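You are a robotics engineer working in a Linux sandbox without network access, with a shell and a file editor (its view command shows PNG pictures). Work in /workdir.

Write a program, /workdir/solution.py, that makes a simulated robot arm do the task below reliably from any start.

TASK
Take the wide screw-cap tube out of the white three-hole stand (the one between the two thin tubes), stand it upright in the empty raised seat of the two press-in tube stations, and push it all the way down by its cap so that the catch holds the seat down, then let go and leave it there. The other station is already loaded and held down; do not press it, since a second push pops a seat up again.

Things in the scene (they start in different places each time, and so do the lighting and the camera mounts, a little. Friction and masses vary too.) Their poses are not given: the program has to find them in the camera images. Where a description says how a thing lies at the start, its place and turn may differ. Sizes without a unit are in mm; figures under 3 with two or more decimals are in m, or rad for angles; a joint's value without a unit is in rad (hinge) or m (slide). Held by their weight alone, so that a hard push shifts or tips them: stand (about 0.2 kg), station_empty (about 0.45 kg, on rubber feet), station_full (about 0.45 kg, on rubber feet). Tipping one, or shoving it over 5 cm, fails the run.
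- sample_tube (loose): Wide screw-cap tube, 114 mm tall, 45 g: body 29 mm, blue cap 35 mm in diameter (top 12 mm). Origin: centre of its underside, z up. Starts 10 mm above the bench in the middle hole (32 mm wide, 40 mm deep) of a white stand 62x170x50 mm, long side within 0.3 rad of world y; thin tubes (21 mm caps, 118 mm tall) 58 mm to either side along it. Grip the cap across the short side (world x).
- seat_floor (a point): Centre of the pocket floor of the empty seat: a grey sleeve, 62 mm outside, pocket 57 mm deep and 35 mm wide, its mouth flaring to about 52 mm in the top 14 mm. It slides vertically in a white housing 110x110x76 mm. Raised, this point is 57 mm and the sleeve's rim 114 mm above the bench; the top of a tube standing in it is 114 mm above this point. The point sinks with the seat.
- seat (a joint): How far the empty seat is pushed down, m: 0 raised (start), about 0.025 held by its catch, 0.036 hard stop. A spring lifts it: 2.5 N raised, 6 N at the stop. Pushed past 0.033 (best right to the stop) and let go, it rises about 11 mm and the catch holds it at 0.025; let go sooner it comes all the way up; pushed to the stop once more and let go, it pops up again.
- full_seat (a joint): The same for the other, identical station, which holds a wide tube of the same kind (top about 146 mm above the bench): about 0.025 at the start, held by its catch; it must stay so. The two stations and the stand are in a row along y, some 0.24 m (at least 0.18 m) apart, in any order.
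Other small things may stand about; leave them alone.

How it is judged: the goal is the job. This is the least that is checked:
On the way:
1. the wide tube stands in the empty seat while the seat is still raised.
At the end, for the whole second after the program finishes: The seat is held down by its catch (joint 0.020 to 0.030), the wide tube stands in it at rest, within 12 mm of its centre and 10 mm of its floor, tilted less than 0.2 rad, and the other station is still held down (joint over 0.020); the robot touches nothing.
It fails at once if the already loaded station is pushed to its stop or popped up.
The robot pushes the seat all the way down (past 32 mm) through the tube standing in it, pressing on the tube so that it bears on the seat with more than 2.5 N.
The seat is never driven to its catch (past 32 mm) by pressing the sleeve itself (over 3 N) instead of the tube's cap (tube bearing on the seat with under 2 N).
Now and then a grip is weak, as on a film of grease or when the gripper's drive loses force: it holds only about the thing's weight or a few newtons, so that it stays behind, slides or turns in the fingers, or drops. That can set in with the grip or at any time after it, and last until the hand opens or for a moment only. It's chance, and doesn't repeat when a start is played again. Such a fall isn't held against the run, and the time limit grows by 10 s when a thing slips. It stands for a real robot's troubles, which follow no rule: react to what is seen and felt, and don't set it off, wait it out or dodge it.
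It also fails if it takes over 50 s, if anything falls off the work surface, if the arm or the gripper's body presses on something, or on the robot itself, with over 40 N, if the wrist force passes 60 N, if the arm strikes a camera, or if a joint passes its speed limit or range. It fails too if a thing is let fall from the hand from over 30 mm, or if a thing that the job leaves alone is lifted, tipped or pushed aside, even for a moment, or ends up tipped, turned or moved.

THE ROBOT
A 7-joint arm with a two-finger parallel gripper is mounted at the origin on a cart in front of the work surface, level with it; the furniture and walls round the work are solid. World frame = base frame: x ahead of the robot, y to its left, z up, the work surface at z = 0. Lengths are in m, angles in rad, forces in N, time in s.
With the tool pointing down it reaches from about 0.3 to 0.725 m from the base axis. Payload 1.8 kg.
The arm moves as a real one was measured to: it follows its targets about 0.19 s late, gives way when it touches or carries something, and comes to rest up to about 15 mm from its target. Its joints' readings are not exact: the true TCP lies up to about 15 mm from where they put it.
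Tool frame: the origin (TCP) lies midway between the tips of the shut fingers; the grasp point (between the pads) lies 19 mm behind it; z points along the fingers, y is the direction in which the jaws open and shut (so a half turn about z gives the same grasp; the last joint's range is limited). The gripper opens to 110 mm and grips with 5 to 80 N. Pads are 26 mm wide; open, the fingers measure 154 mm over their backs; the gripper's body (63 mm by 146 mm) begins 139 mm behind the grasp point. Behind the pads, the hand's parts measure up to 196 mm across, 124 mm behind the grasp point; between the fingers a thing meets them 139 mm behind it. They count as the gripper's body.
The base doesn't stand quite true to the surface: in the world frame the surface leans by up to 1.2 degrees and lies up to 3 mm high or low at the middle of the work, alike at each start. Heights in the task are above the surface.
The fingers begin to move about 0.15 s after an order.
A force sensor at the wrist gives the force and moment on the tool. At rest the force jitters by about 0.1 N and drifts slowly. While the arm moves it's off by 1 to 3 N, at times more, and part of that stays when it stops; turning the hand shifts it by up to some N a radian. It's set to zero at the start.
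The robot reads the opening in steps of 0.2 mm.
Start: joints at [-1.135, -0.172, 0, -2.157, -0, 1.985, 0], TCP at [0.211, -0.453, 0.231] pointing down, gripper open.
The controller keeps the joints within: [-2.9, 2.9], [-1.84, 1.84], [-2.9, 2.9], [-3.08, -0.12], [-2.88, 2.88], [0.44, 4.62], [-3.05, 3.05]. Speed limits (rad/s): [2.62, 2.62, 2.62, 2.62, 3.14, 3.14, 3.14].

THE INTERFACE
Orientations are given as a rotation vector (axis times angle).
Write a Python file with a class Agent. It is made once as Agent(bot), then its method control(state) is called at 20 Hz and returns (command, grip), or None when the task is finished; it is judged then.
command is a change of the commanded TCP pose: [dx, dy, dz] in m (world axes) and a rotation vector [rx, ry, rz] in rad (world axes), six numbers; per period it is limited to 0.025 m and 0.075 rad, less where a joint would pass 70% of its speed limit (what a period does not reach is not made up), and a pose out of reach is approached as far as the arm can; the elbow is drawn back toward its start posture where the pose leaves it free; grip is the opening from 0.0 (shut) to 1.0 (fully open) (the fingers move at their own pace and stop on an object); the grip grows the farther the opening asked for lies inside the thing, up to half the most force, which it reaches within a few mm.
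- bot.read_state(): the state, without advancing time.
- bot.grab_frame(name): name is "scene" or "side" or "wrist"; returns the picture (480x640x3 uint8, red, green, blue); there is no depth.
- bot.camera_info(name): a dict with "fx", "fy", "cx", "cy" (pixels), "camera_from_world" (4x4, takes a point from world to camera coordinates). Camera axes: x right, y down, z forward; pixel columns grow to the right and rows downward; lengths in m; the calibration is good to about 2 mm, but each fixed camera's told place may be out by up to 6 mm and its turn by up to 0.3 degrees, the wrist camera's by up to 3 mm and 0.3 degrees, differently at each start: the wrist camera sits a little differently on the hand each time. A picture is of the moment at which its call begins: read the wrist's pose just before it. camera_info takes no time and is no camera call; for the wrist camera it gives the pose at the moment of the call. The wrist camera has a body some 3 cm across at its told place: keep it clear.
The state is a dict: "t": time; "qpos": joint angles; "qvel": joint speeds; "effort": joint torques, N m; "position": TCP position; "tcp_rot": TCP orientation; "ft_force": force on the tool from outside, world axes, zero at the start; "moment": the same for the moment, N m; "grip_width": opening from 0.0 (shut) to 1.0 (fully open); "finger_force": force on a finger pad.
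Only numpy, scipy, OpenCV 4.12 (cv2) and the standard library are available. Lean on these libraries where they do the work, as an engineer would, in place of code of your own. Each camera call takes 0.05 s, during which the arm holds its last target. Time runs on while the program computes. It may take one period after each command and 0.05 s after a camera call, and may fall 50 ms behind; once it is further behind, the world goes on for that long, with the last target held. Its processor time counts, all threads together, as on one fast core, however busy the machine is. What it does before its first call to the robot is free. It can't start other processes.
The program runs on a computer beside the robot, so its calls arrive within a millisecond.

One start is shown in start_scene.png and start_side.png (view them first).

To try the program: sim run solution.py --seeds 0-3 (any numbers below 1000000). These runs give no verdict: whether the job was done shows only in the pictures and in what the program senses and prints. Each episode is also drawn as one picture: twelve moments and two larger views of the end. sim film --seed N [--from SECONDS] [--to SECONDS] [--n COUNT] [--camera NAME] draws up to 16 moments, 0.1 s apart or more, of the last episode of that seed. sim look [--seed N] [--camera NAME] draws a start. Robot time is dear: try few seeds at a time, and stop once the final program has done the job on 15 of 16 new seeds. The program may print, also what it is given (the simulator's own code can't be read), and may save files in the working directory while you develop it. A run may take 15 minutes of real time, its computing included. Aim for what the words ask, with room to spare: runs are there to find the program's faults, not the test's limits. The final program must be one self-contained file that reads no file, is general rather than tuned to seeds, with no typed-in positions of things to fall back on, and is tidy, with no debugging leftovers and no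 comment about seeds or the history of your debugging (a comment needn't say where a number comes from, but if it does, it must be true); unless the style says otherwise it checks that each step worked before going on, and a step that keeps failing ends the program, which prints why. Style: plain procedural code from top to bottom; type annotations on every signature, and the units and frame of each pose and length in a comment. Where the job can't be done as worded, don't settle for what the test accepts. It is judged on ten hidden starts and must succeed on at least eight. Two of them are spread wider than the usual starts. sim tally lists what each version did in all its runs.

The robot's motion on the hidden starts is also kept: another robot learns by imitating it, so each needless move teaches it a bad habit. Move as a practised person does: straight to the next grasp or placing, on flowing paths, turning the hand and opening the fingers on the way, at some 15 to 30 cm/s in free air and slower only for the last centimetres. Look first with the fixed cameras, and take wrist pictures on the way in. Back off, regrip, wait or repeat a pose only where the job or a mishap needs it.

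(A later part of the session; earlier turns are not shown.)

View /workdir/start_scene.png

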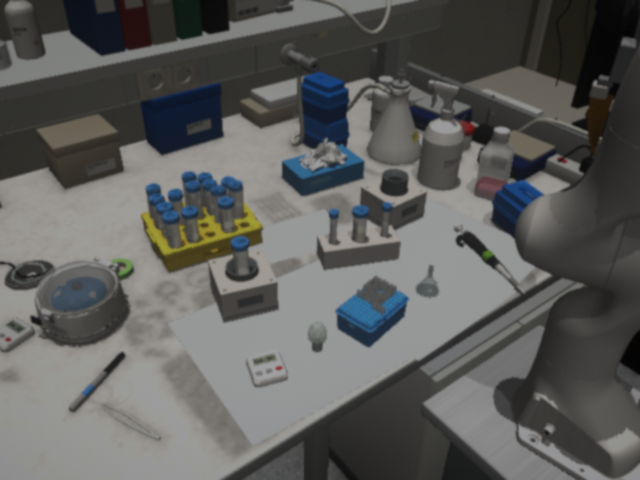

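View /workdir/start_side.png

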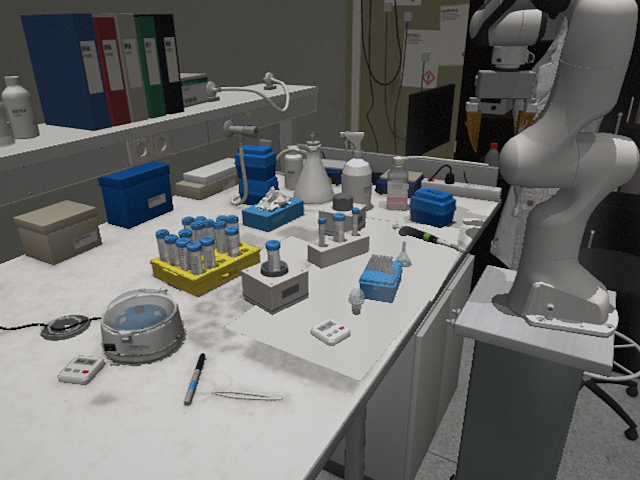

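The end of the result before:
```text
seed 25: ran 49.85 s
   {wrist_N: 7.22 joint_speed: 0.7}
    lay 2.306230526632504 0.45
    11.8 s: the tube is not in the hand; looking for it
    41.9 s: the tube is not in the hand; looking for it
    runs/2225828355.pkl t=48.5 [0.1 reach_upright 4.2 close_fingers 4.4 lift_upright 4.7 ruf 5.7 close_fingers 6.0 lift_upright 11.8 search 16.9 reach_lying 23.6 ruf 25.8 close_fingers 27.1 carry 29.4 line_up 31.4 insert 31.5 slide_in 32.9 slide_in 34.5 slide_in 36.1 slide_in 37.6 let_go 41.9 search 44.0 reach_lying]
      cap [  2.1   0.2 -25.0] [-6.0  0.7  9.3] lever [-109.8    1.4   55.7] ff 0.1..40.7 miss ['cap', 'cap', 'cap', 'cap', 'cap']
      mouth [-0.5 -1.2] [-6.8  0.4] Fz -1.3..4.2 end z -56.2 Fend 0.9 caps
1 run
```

```bash
cd /workdir && cat show.py pv.py; python3 show.py runs/2225828355.pkl 26 42 0.25; sim film --seed 25 --from 29 --to 42 --n 16 --camera side; sim tally | tail -3
```

```text
import pickle,sys,numpy as np,cv2
np.set_printoptions(suppress=True,linewidth=200,precision=1,floatmode='fixed')
L,E,Pc=pickle.load(open(sys.argv[1],'rb'));t0,t1=float(sys.argv[2]),float(sys.argv[3]);step=int(sys.argv[4]) if len(sys.argv)>4 else 2
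import solution as S
def te(m,p,s): return (m[:3]+S.hand_rotation(m).apply(s)-p[:3]-S.hand_rotation(p).apply(s))[:2]*1e3
rows=[(st['t'],'%s err%s F%s w%.1f/%.0f ff%.1f tip%s'%(m[:3]*1e3,(m-p)*1e3,st['ft_force'],st['grip_width']*110,o*1e3,st['finger_force'],te(m,p,s))) for st,p,s,m,o,*_ in L[::step]]
for t,n,r,k in E:
    x=''
    if isinstance(r,np.ndarray):
        x=r*1e3
        if n in('find_cap','find_tip'): v=Pc[k][2]; x='%s hand %s'%(x,v['hand'].inv().apply(r-v['tcp'])*1e3)
    elif n[0]!='>': x=r
    rows.append((t,'        %s %s #%d'%(n,x,k)))
for t,s in sorted(rows,key=lambda r:r[0]):
    if t0<=t<=t1: print('%.2f'%t,s)
import pickle,sys,numpy as np,cv2
L,E,Pc=pickle.load(open(sys.argv[1],'rb'));crop=sys.argv[2]=='c';ims=[]
for k in sys.argv[3:]:
    t,n,v=Pc[int(k)];im=v['image'][...,::-1].copy()
    if crop: im=cv2.resize(im[150:370,215:435],None,fx=2.5,fy=2.5,interpolation=cv2.INTER_CUBIC)
    cv2.putText(im,'%s %.2f'%(k,t),(5,20),0,.7,(0,0,255),2);ims.append(im)
while len(ims)%3: ims.append(ims[0]*0)
cv2.imwrite('pics/v.png',np.vstack([np.hstack(ims[i:i+3]) for i in range(0,len(ims),3)]))
picture: /workdir/pics/part_0_25.png
version 17, dev.py: 2 runs, on seeds 25-26; peak wrist force 6 N, highest fall 1 mm, largest shift of a thing to be left alone 0 mm
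version 18, dev.py: 1 runs, on seeds 25; peak wrist force 7 N, highest fall 31 mm, largest shift of a thing to be left alone 102 mm
The program as it stands hasn't run.
Traceback (most recent call last):
  File "/workdir/show.py", line 3, in <module>
    L,E,Pc=pickle.load(open(sys.argv[1],'rb'));t0,t1=float(sys.argv[2]),float(sys.argv[3]);step=int(sys.argv[4]) if len(sys.argv)>4 else 2
                                                                                                ~~~^^^^^^^^^^^^^
ValueError: invalid literal for int() with base 10: '0.25'
```

```bash
cd /workdir && python3 show.py runs/2225828355.pkl 26 42 6 | cut -c1-190
```

View /workdir/pics/part_0_25.png

```text
26.00 [411.8 417.6   7.9] err[-0.3  1.2 -0.6 -7.9 -1.7  6.6] F[ 0.4 -0.2  0.4] w39.0/12 ff0.0 tip[-0.3  1.2]
26.30 [409.1 419.3   8.0] err[ -3.0   2.9  -0.7 -11.2  -4.9  -5.3] F[0.1 0.9 0.3] w27.7/12 ff39.9 tip[-3.0  2.9]
26.60 [408.3 420.0  30.1] err[ -3.8   3.6  -8.0  -2.7  -3.1 -21.2] F[ 0.2  1.1 -2.3] w27.7/12 ff39.9 tip[-3.8  3.6]
26.90 [411.2 420.5 103.7] err[ -0.9   4.1  -0.1   1.7  -8.1 -18.3] F[ 1.6 -0.4  1.4] w27.7/12 ff39.9 tip[-0.9  4.1]
27.05         >carry  #21
27.10         find_cap [408.7 413.9 137.8] hand [-4.4  0.2  5.9] #22
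27.25 [409.4 418.7 180.2] err[ -2.7   2.2   1.9   7.2 -11.4 -12.6] F[-1.6  0.2  0.1] w27.7/12 ff39.9 tip[-2.5  2.2]
27.35         find_cap [408.4 412.8 182.3] hand [-4.4  0.2  5.9] #23
27.60         find_cap [413.0 395.5 198.6] hand [-4.4  0.2  5.9] #24
27.65 [422.6 385.4 204.5] err[ 2.6 16.7  1.9 11.7 25.2  3.7] F[-0.6  3.2 -1.7] w27.7/12 ff39.9 tip[ 3.9 15.7]
27.85         find_cap [433.5 344.3 206.0] hand [-4.8  0.2  6.4] #25
28.00 [450.9 290.3 222.9] err[15.7 14.2  9.5 -0.1 47.1  5.1] F[ 1.8 -0.3  2.6] w27.7/12 ff39.9 tip[15.0 12.2]
28.10         find_cap [450.5 269.5 216.6] hand [-5.1  0.5  7.2] #26
28.35         find_cap [453.1 194.1 214.0] hand [-5.4  0.6  8.1] #27
28.40 [457.4 169.2 223.1] err[  4.7  -1.1  -2.7 -10.6  33.3   1.9] F[-0.7  0.0 -0.6] w27.7/12 ff39.9 tip[ 2.7 -2.8]
28.60         find_cap [458.7 127.2 217.5] hand [-5.0  0.4  7.2] #28
28.75 [466.6  77.6 231.7] err[ -1.4  -0.1  -5.0 -10.8  21.1   4.1] F[-1.3  2.0  1.2] w27.7/12 ff39.9 tip[-3.0 -1.4]
28.85         find_cap [468.5  63.6 223.7] hand [-5.7  0.4  8.4] #29
29.10         find_cap [481.0   1.3 233.3] hand [-5.5  0.8  8.3] #30
29.15 [484.7 -25.0 245.9] err[-0.7  3.2 -3.2 -8.2 -0.2 11.1] F[ 2.0  0.3 -0.7] w27.7/12 ff39.9 tip[-0.6  3.0]
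29.35         find_cap [492.8 -62.9 242.7] hand [-4.9  0.6  7.0] #31
29.35         >line_up  #31
29.40         find_cap [496.7 -77.0 245.2] hand [-5.4 -0.3  7.5] #32
29.55         find_cap [ 502.0 -112.7  251.2] hand [-5.3  0.2  7.5] #33
29.60 [ 504.3 -132.3  264.2] err[-0.8 14.9  1.2  1.1 35.2 15.0] F[0.7 0.5 0.4] w27.7/12 ff39.9 tip[-3.0 11.3]
29.70         find_cap [ 509.4 -141.9  257.3] hand [-5.3  0.2  7.5] #34
29.85         find_cap [ 515.6 -185.3  260.7] hand [-6.0  0.4  9.1] #35
30.00         find_cap [ 516.8 -228.9  263.8] hand [-6.1  0.9  9.2] #36
30.05 [ 512.0 -246.3  273.2] err[ 3.5 -9.7  1.0 -9.0  1.5 28.7] F[-1.4 -2.8 -1.3] w27.7/12 ff39.9 tip[  4.5 -11.0]
30.15         find_cap [ 516.0 -245.0  264.1] hand [-5.5  0.7  8.2] #37
30.30         find_cap [ 516.9 -241.7  262.7] hand [-6.1  0.0  9.1] #38
30.45         find_cap [ 518.0 -238.1  262.2] hand [-5.4  0.5  7.9] #39
30.50 [ 514.3 -238.8  267.3] err[  6.5  -1.6   5.6  -3.9 -30.0  15.0] F[ 0.5 -0.6 -0.0] w27.7/12 ff39.9 tip[9.7 0.3]
30.60         find_cap [ 518.3 -234.9  257.2] hand [-5.3  0.5  7.7] #40
30.75         find_cap [ 517.5 -233.9  246.8] hand [-6.1  0.7  9.2] #41
30.90         find_cap [ 514.8 -235.2  238.2] hand [-5.7  0.7  8.6] #42
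30.95 [ 508.9 -238.9  242.0] err[  0.9  -1.7  -0.5  -0.7 -10.3   8.7] F[-0.8 -0.9 -1.2] w27.7/12 ff39.9 tip[ 2.1 -1.1]
31.05         find_cap [ 512.8 -235.7  231.6] hand [-5.7  0.6  8.6] #43
31.20         find_cap [ 511.8 -235.9  229.1] hand [-5.7  0.7  8.5] #44
31.35         find_cap [ 512.3 -235.7  228.2] hand [-6.0  0.7  9.3] #45
31.35         >insert  #45
31.40 [ 507.4 -239.5  237.5] err[-0.3 -2.3 -2.6  0.8 -3.1 10.3] F[-0.5  0.4 -0.0] w27.7/12 ff39.9 tip[ 0.4 -2.4]
31.50         >slide_in  #45
31.70 [ 506.9 -238.4  233.2] err[-0.7 -1.1 -0.6  4.7  3.1  9.6] F[-0.2  0.0 -0.4] w27.7/12 ff39.9 tip[-0.6 -1.7]
32.00 [ 507.2 -237.5  215.2] err[-0.3 -0.1  1.3 -0.1  3.7  3.0] F[-0.7 -0.2  1.3] w27.7/12 ff39.9 tip[-0.6 -0.5]
32.30 [ 508.2 -235.9  201.5] err[  0.6   1.5  11.2 -10.9 -12.0 -11.0] F[ 0.5 -0.6  3.0] w27.7/12 ff39.9 tip[1.3 2.9]
32.60 [ 511.0 -238.0  221.0] err[  3.4  -0.6  -1.6 -19.8 -20.6 -13.0] F[-1.9 -0.2  0.9] w27.7/12 ff39.9 tip[4.9 1.6]
32.85         >slide_in  #45
32.90 [ 513.4 -240.0  239.8] err[ 3.0 -2.6 -1.6 -9.4 -8.2 -2.5] F[-0.2 -0.1  0.5] w27.7/12 ff39.9 tip[ 3.6 -1.9]
33.20 [ 511.6 -237.4  237.0] err[ 0.6  0.0 -3.5 -1.1 -1.7 -1.3] F[-0.4  0.3 -0.2] w27.7/12 ff39.9 tip[0.7 0.2]
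33.50 [ 507.3 -237.5  225.4] err[-3.8 -0.1 -1.5  9.3  8.1  7.0] F[ 0.4  0.3 -0.4] w27.7/12 ff39.9 tip[-4.2 -1.1]
33.80 [ 508.0 -236.9  210.7] err[-3.0  0.5 12.0  5.2  2.8  3.3] F[-0.7  0.4  3.6] w27.7/12 ff39.9 tip[-3.1  0.2]
34.10 [ 510.3 -237.1  211.4] err[ -0.7   0.3   3.5 -16.3  -3.8 -15.4] F[-1.4  0.8  0.2] w27.7/12 ff39.9 tip[-0.9  1.1]
34.40 [ 513.3 -236.6  238.5] err[ 3.1 -0.0 -3.0  5.6 -4.4  8.2] F[-0.9  0.4  0.9] w27.7/12 ff39.9 tip[3.8 0.1]
34.45         >slide_in  #45
34.70 [ 508.6 -235.1  238.2] err[ 1.1 -1.2 -3.1 -3.8  0.7 -1.2] F[-0.4  0.1  0.4] w27.7/12 ff39.9 tip[ 1.0 -1.2]
35.00 [ 506.4 -233.2  233.4] err[-1.1  0.7  0.5 12.3  0.9  9.7] F[-0.5 -1.0  0.3] w27.7/12 ff39.9 tip[-0.9  0.3]
35.30 [ 504.2 -234.0  215.0] err[-3.3 -0.1  0.7  6.3  5.4  5.3] F[-0.4 -0.4  1.3] w27.7/12 ff39.9 tip[-3.6 -0.8]
35.60 [ 506.1 -231.8  204.4] err[ -1.4   2.1   8.8  -9.4  -4.1 -13.0] F[-0.3 -0.6  2.5] w27.7/12 ff39.9 tip[-1.5  2.9]
35.90 [ 510.4 -234.7  228.1] err[ 2.9 -0.8 -5.1 -8.7 -9.1 -5.9] F[0.1 0.4 1.1] w27.7/12 ff39.9 tip[3.5 0.1]
36.10         >slide_in  #45
36.20 [ 505.5 -239.6  236.1] err[ 1.3 -2.3 -5.3 12.3 13.2 12.2] F[-0.0 -0.2  0.1] w27.7/12 ff39.9 tip[ 0.6 -3.9]
36.50 [ 503.4 -237.8  233.9] err[-0.6 -0.4 -5.5  9.1 14.9  6.8] F[-0.4 -0.4 -0.0] w27.7/12 ff39.9 tip[-1.7 -2.0]
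36.80 [ 501.4 -236.0  224.1] err[-2.6  1.4  0.4 11.1 13.6  7.5] F[-0.1  0.6  0.6] w27.7/12 ff39.9 tip[-3.6 -0.0]
37.10 [ 502.7 -236.3  205.6] err[-1.3  1.1  0.8  1.4  5.5  2.2] F[ 0.3 -0.5  0.9] w27.7/12 ff39.9 tip[-1.7  0.6]
37.40 [ 503.3 -238.1  187.6] err[-0.8 -0.7  0.9 -2.1  4.4  2.0] F[-2.3 -1.0  1.5] w27.7/12 ff39.9 tip[-1.1 -1.2]
37.60         >let_go  #45
37.70 [ 503.3 -238.7  182.3] err[-0.7 -1.3  0.8 -4.5  0.0  1.3] F[-1.5 -0.9  0.8] w27.7/56 ff39.9 tip[-0.7 -1.3]
38.00 [ 504.7 -235.3  182.6] err[ 0.6  2.1  1.2 -5.9 -3.5 -5.2] F[-0.5  0.6  0.0] w55.7/56 ff0.0 tip[0.6 2.1]
38.30 [ 508.6 -235.0  203.1] err[  4.5   2.4  -1.6 -11.6 -10.4 -10.1] F[-0.5 -0.1 -0.1] w56.0/56 ff0.0 tip[4.5 2.4]
38.60 [ 507.7 -240.7  229.0] err[ 3.4 -3.3  3.2 -1.3 -5.4  5.4] F[-0.4 -1.4  0.5] w56.0/56 ff0.0 tip[ 3.4 -3.3]
38.90 [ 507.6 -238.8  234.5] err[  2.5  -1.8  11.7  10.8 -23.3  -1.4] F[-0.5  0.6  1.6] w56.0/56 ff0.0 tip[ 2.5 -1.8]
39.20 [ 503.6 -232.7  217.4] err[ -2.5   4.0  -2.0   0.3   0.5 -20.0] F[-1.3 -0.1 -0.7] w56.0/56 ff0.0 tip[-2.5  4.0]
39.50 [ 503.0 -235.7  214.2] err[ -4.1   0.7  -1.9   1.9   5.8 -13.5] F[-0.2  0.2  1.2] w56.0/56 ff0.0 tip[-4.1  0.7]
39.80 [ 501.9 -238.4  206.0] err[-6.2 -2.4 -6.8 25.4  7.0 -3.6] F[-2.4 -0.5 -0.0] w56.0/56 ff0.0 tip[-6.2 -2.4]
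40.10 [ 505.0 -232.8  202.9] err[ -4.0   2.9  -6.6  19.7  14.2 -15.9] F[-0.2  0.2  0.7] w56.0/56 ff0.0 tip[-4.0  2.9]
40.40 [ 509.1 -227.1  203.4] err[ -1.0   8.2  -2.8  19.3  13.1 -15.4] F[-0.5  0.9  1.0] w56.0/56 ff0.0 tip[-1.0  8.2]
40.70 [ 513.2 -227.9  201.8] err[  2.2   7.1  -1.1  15.2  14.0 -16.1] F[ 0.1  0.2 -0.3] w56.0/56 ff0.0 tip[2.2 7.1]
41.00 [ 514.4 -234.6  198.2] err[  2.4   0.1  -1.4  12.5  12.9 -10.9] F[-0.9  0.3  0.7] w56.0/56 ff0.0 tip[2.4 0.1]
41.30 [ 513.7 -240.0  195.5] err[ 1.1 -5.5 -2.2 13.3 11.7 -5.4] F[-0.7 -0.5 -0.1] w56.0/56 ff0.0 tip[ 1.1 -5.5]
41.45         find_cap None #46
41.60         find_cap None #47
41.70 [ 517.6 -232.1  196.8] err[ 5.0  2.4 -0.9  3.2  9.8 -7.3] F[-0.2  0.4  0.2] w56.0/56 ff0.0 tip[5.0 2.4]
41.75         find_cap None #48
41.85         >search  #48
```

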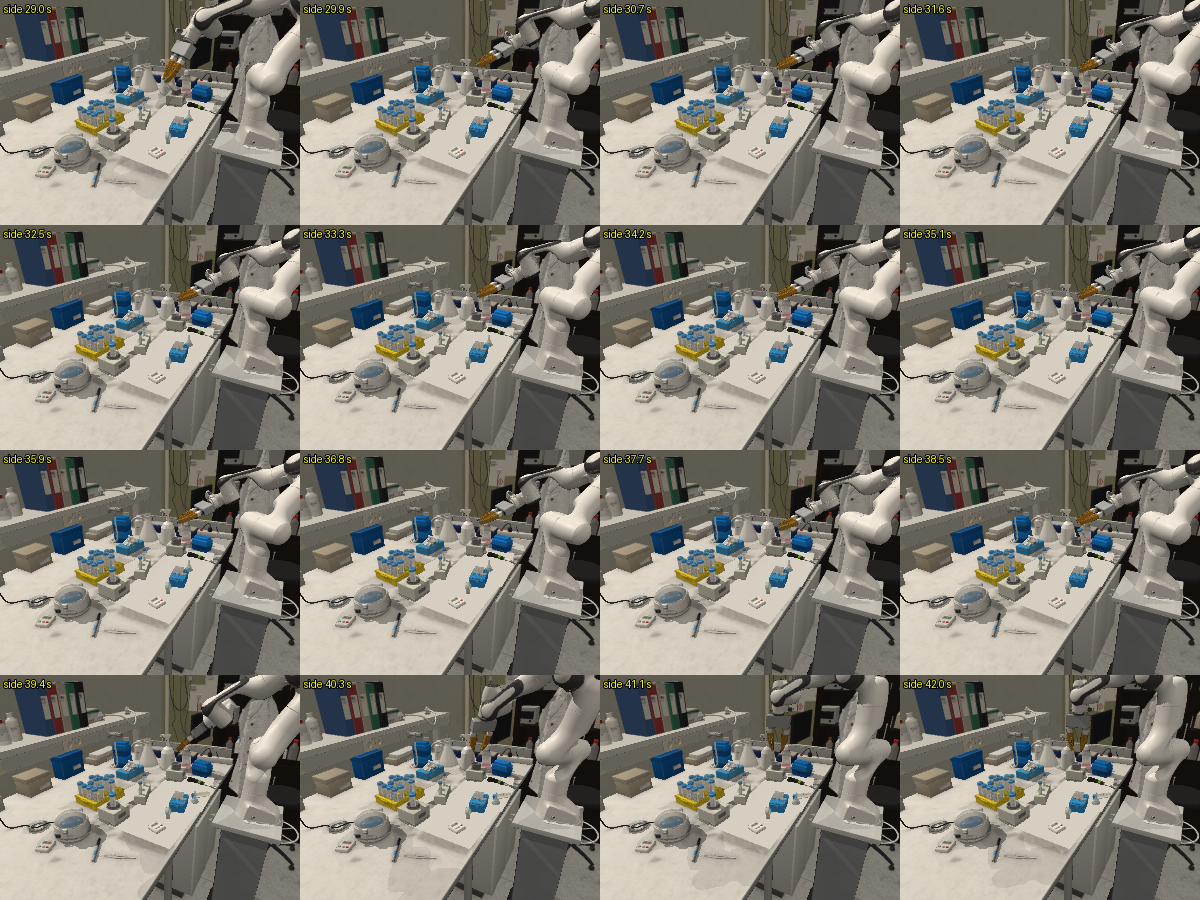

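```bash
cd /workdir && python3 show.py runs/2225828355.pkl 11 26.5 20 | cut -c1-190; python3 pv.py runs/2225828355.pkl f 20 21 22 31 40 45
```

View /workdir/pics/v.png

```text
11.70 [394.0 350.3  92.5] err[ 4.0  0.3  0.1 -2.6 -0.4 18.6] F[0.1 0.1 1.1] w69.9/70 ff0.0 tip[ 5.5 -0.1]
11.75         >search  #13
12.15         find_cap None #14
12.75 [388.6 350.9 133.7] err[ -1.4   0.9  -7.4   4.5   2.4 -10.4] F[ 0.7 -1.2 -1.4] w65.9/66 ff0.0 tip[-1.4  0.9]
13.75 [412.6 273.8 247.2] err[ 7.9  2.1 -2.8 15.3 15.8  0.7] F[ 1.3  0.8 -0.8] w65.9/66 ff0.0 tip[7.9 2.1]
14.75 [445.6  64.6 250.3] err[ 2.2 -0.9  0.3 -0.8 13.6  3.1] F[-0.9 -0.0 -0.7] w65.9/66 ff0.0 tip[ 2.2 -0.9]
15.75 [ 483.2 -139.4  249.8] err[ 1.1  1.3 -0.2 -1.9 10.1  6.9] F[-0.1 -0.1 -0.3] w65.9/66 ff0.0 tip[1.1 1.3]
16.50         find_sleeve [ 512.6 -234.5  115.6] #15
16.60         find_stray_cap [416.0 416.0  17.5] #17
16.90         find_stray_cap [416.0 416.0  17.5] #19
16.90         >reach_lying  #19
17.00 [ 502.2 -235.8  249.7] err[  2.2   0.2  -0.3 -11.3   8.4   7.3] F[-0.5  0.2  0.2] w65.9/66 ff0.0 tip[2.2 0.2]
18.00 [474.4 -52.4 228.5] err[-2.4  2.9  1.7 -2.6  1.6 10.1] F[-0.3  1.7  0.8] w65.9/66 ff0.0 tip[-2.4  2.9]
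19.00 [437.4 206.4 192.6] err[-5.1 -3.9  0.1 -4.8 -2.0  7.5] F[ 0.3  0.1 -0.4] w65.9/66 ff0.0 tip[-5.1 -3.9]
20.00 [409.9 420.8 162.0] err[-6.1  4.8 -4.0  3.5 -2.8 16.5] F[-0.3  1.4 -0.7] w65.9/66 ff0.0 tip[-6.1  4.8]
20.05         find_lying_tube (array([0.4, 0.4, 0.0]), 2.82) #20
21.05 [417.1 417.6 167.4] err[  1.1  -0.8   1.4 -13.9   5.2  -6.0] F[-0.2  0.3  0.9] w65.9/66 ff0.0 tip[ 1.1 -0.8]
22.05 [418.0 420.7 167.2] err[  1.7  -1.7   1.2  -0.3  -5.1 -24.1] F[-0.2  0.5 -0.5] w65.9/66 ff0.0 tip[ 1.7 -1.7]
23.05 [415.2 428.8 164.1] err[ -1.2   2.4  -1.9  11.0 -19.9 -19.4] F[-0.1  1.5 -1.1] w65.9/66 ff0.0 tip[-1.2  2.4]
23.60         find_lying_tube (array([0.4, 0.4, 0.0]), 2.8000000000000003) #21
23.60         >run_until_force  #21
24.10 [414.6 423.3 156.5] err[  1.3   3.7  -0.2  11.5 -12.7 -15.2] F[-0.5  0.3  1.0] w48.0/48 ff0.0 tip[1.3 3.7]
25.10 [415.0 412.5  57.1] err[ 2.9 -3.9  0.9  2.3  3.3 16.9] F[-0.1  0.7  0.4] w48.0/48 ff0.0 tip[ 2.9 -3.9]
25.80         >close_fingers  #21
26.10 [411.3 418.5   8.1] err[ -0.8   2.1  -0.4 -10.2  -3.5   4.5] F[0.2 0.1 0.1] w27.7/12 ff39.9 tip[-0.8  2.1]
```

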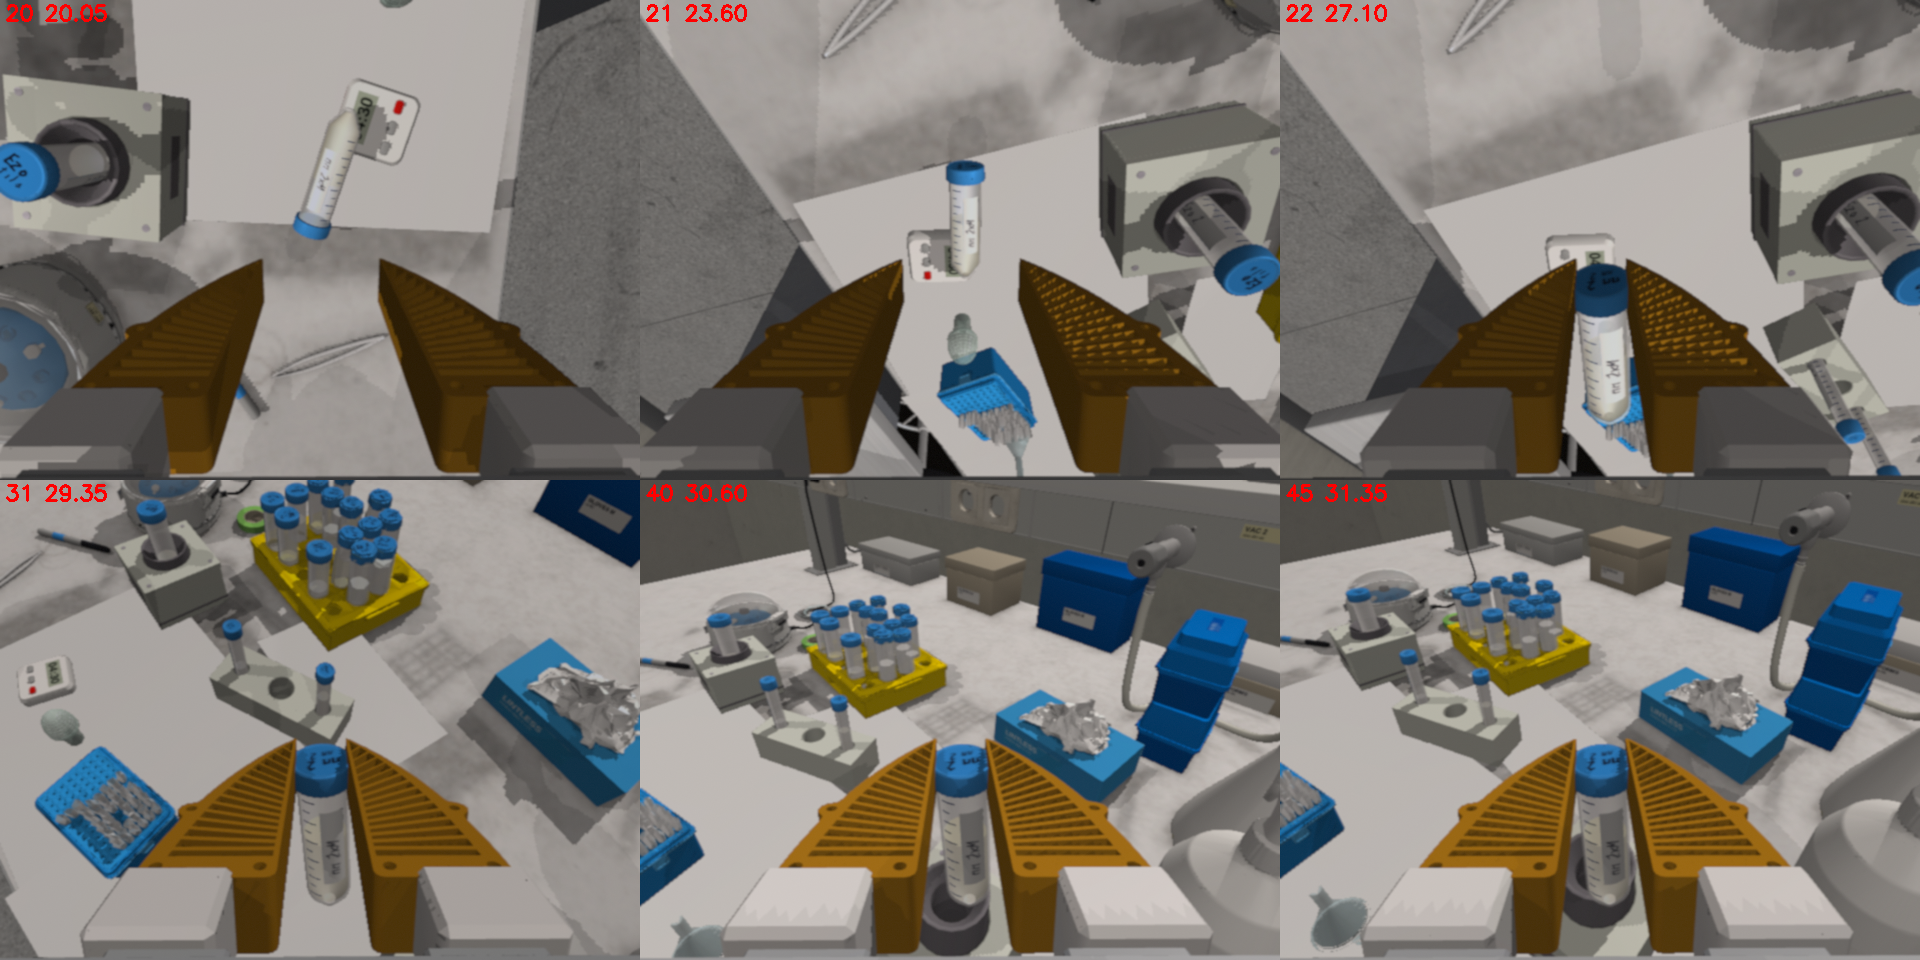

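```bash
cd /workdir && sim film --seed 25 --from 36.8 --to 39.6 --n 12 --camera wrist; cp pics/part_0_25.png pics/a.png; sim film --seed 25 --from 36.8 --to 39.6 --n 12 --camera scene; ls -t pics | head -3
```

```text
picture: /workdir/pics/part_1_25.png
picture: /workdir/pics/part_2_25.png
part_2_25.png
a.png
part_1_25.png
```

View /workdir/pics/part_1_25.png

View /workdir/pics/part_2_25.png

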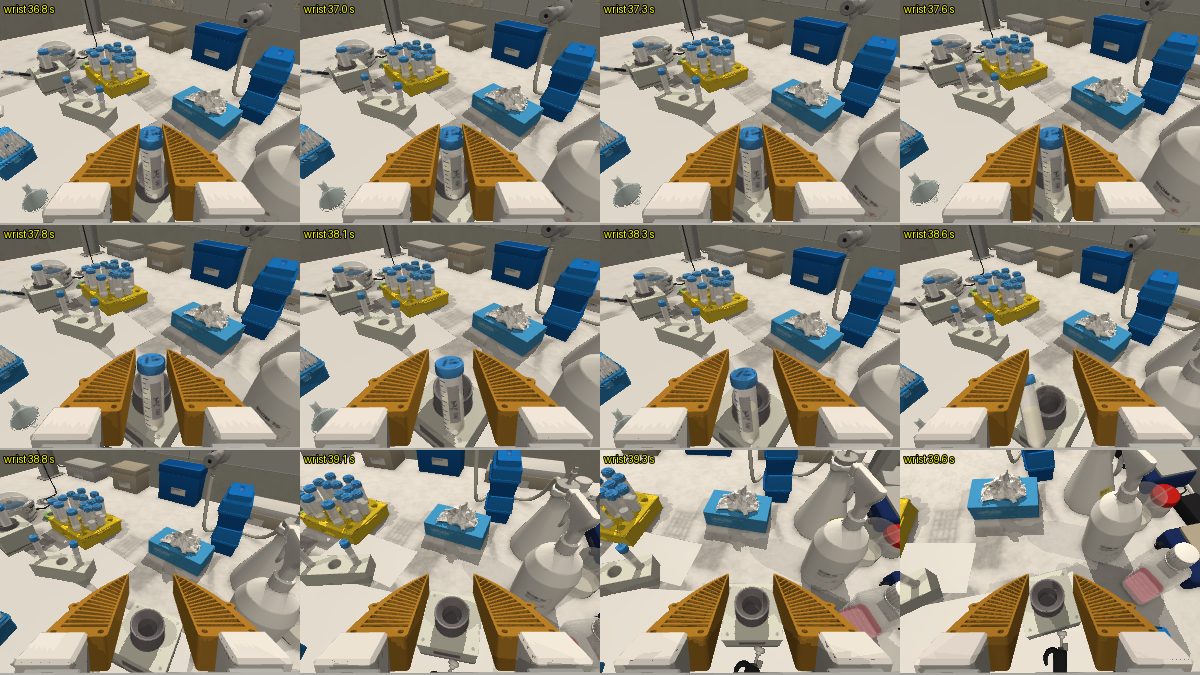

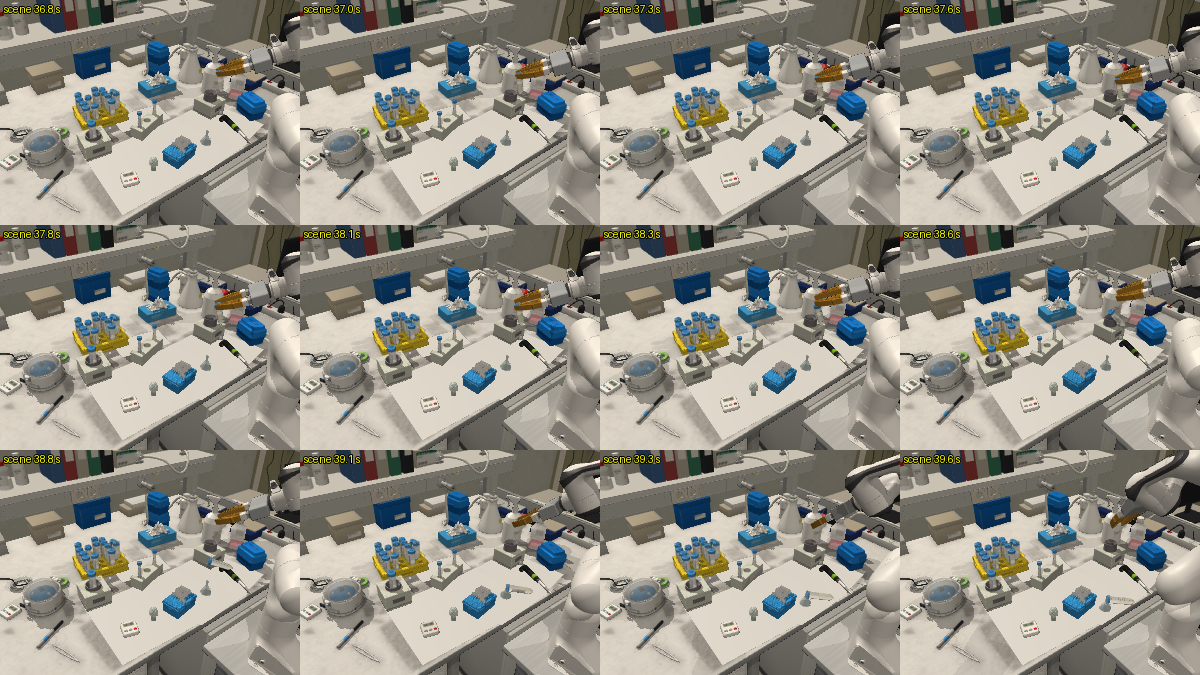

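```bash
cd /workdir && cp runs/2225828355.pkl data/lay1.pkl && cat > tipm.py <<'E'
import pickle,numpy as np,cv2,solution as S
np.set_printoptions(suppress=True,precision=1,linewidth=200)
L,E,Pc=pickle.load(open('data/lay1.pkl','rb'))
V=[S.View(**p[2]) for p in Pc]
cap,h=[r for t,n,r,k in E if n=='find_lying_tube'][-1];print(cap*1e3,h)
print('first cap',[r*1e3 for t,n,r,k in E if n=='find_cap' and r is not None][:5])
st=[l[0] for l in L if l[0]['t']>26.25][0]
axis=S.ring(1.,.026,np.array([h-np.pi/2]))[0]
top=st['hand'].inv().apply(cap+.006*axis-st['position']);ax=st['hand'].inv().apply(axis);print(top*1e3,ax*100)
v=V[22];print('eye',v.hand.inv().apply(v.eye-v.tcp)*1e3)
ims=[]
g=np.mean([np.hypot(cv2.Sobel(x.image[...,1].astype('f4'),-1,1,0),cv2.Sobel(x.image[...,1].astype('f4'),-1,0,1)) for x in V[22:34]],0)
base=[V[22].image[...,::-1].copy(),V[30].image[...,::-1].copy(),V[45].image[...,::-1].copy(),cv2.cvtColor(np.clip(g*2,0,255).astype('u1'),cv2.COLOR_GRAY2BGR)]
for b in base:
    b=cv2.resize(b[240:480,270:370],None,fx=4,fy=4,interpolation=cv2.INTER_CUBIC)
    for tp,c in((top,(0,0,255)),(np.array([-.0044,.0002,.0059]),(0,255,0))):
        for a in(0,-.1,-.2,-.3):
            d=S.Rotation.from_rotvec([0,a,0]).apply(ax)
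            for p in(tp,tp-.114*d):
                u=(S.project(v,v.tcp+v.hand.apply(p))-[270,240]+.5)*4
                cv2.circle(b,tuple(u.astype(int)+[c[1]//20,0]),3,c,-1)
    ims.append(b)
cv2.imwrite('pics/v.png',np.hstack(ims))
E
python3 tipm.py
```

View /workdir/pics/v.png

```text
[297.8  -9.3  17.5] 2.42
first cap [array([576. ,  99.4, 121.5]), array([576. ,  99.4, 121.5]), array([576. ,  99.4, 121.5]), array([576. ,  99.4, 121.5]), array([576. ,  99.4, 121.5])]
[-405.2   46.6  158.3] [ 85.1  35.8 -38.5]
eye [  83.3   -1.3 -219.8]
```

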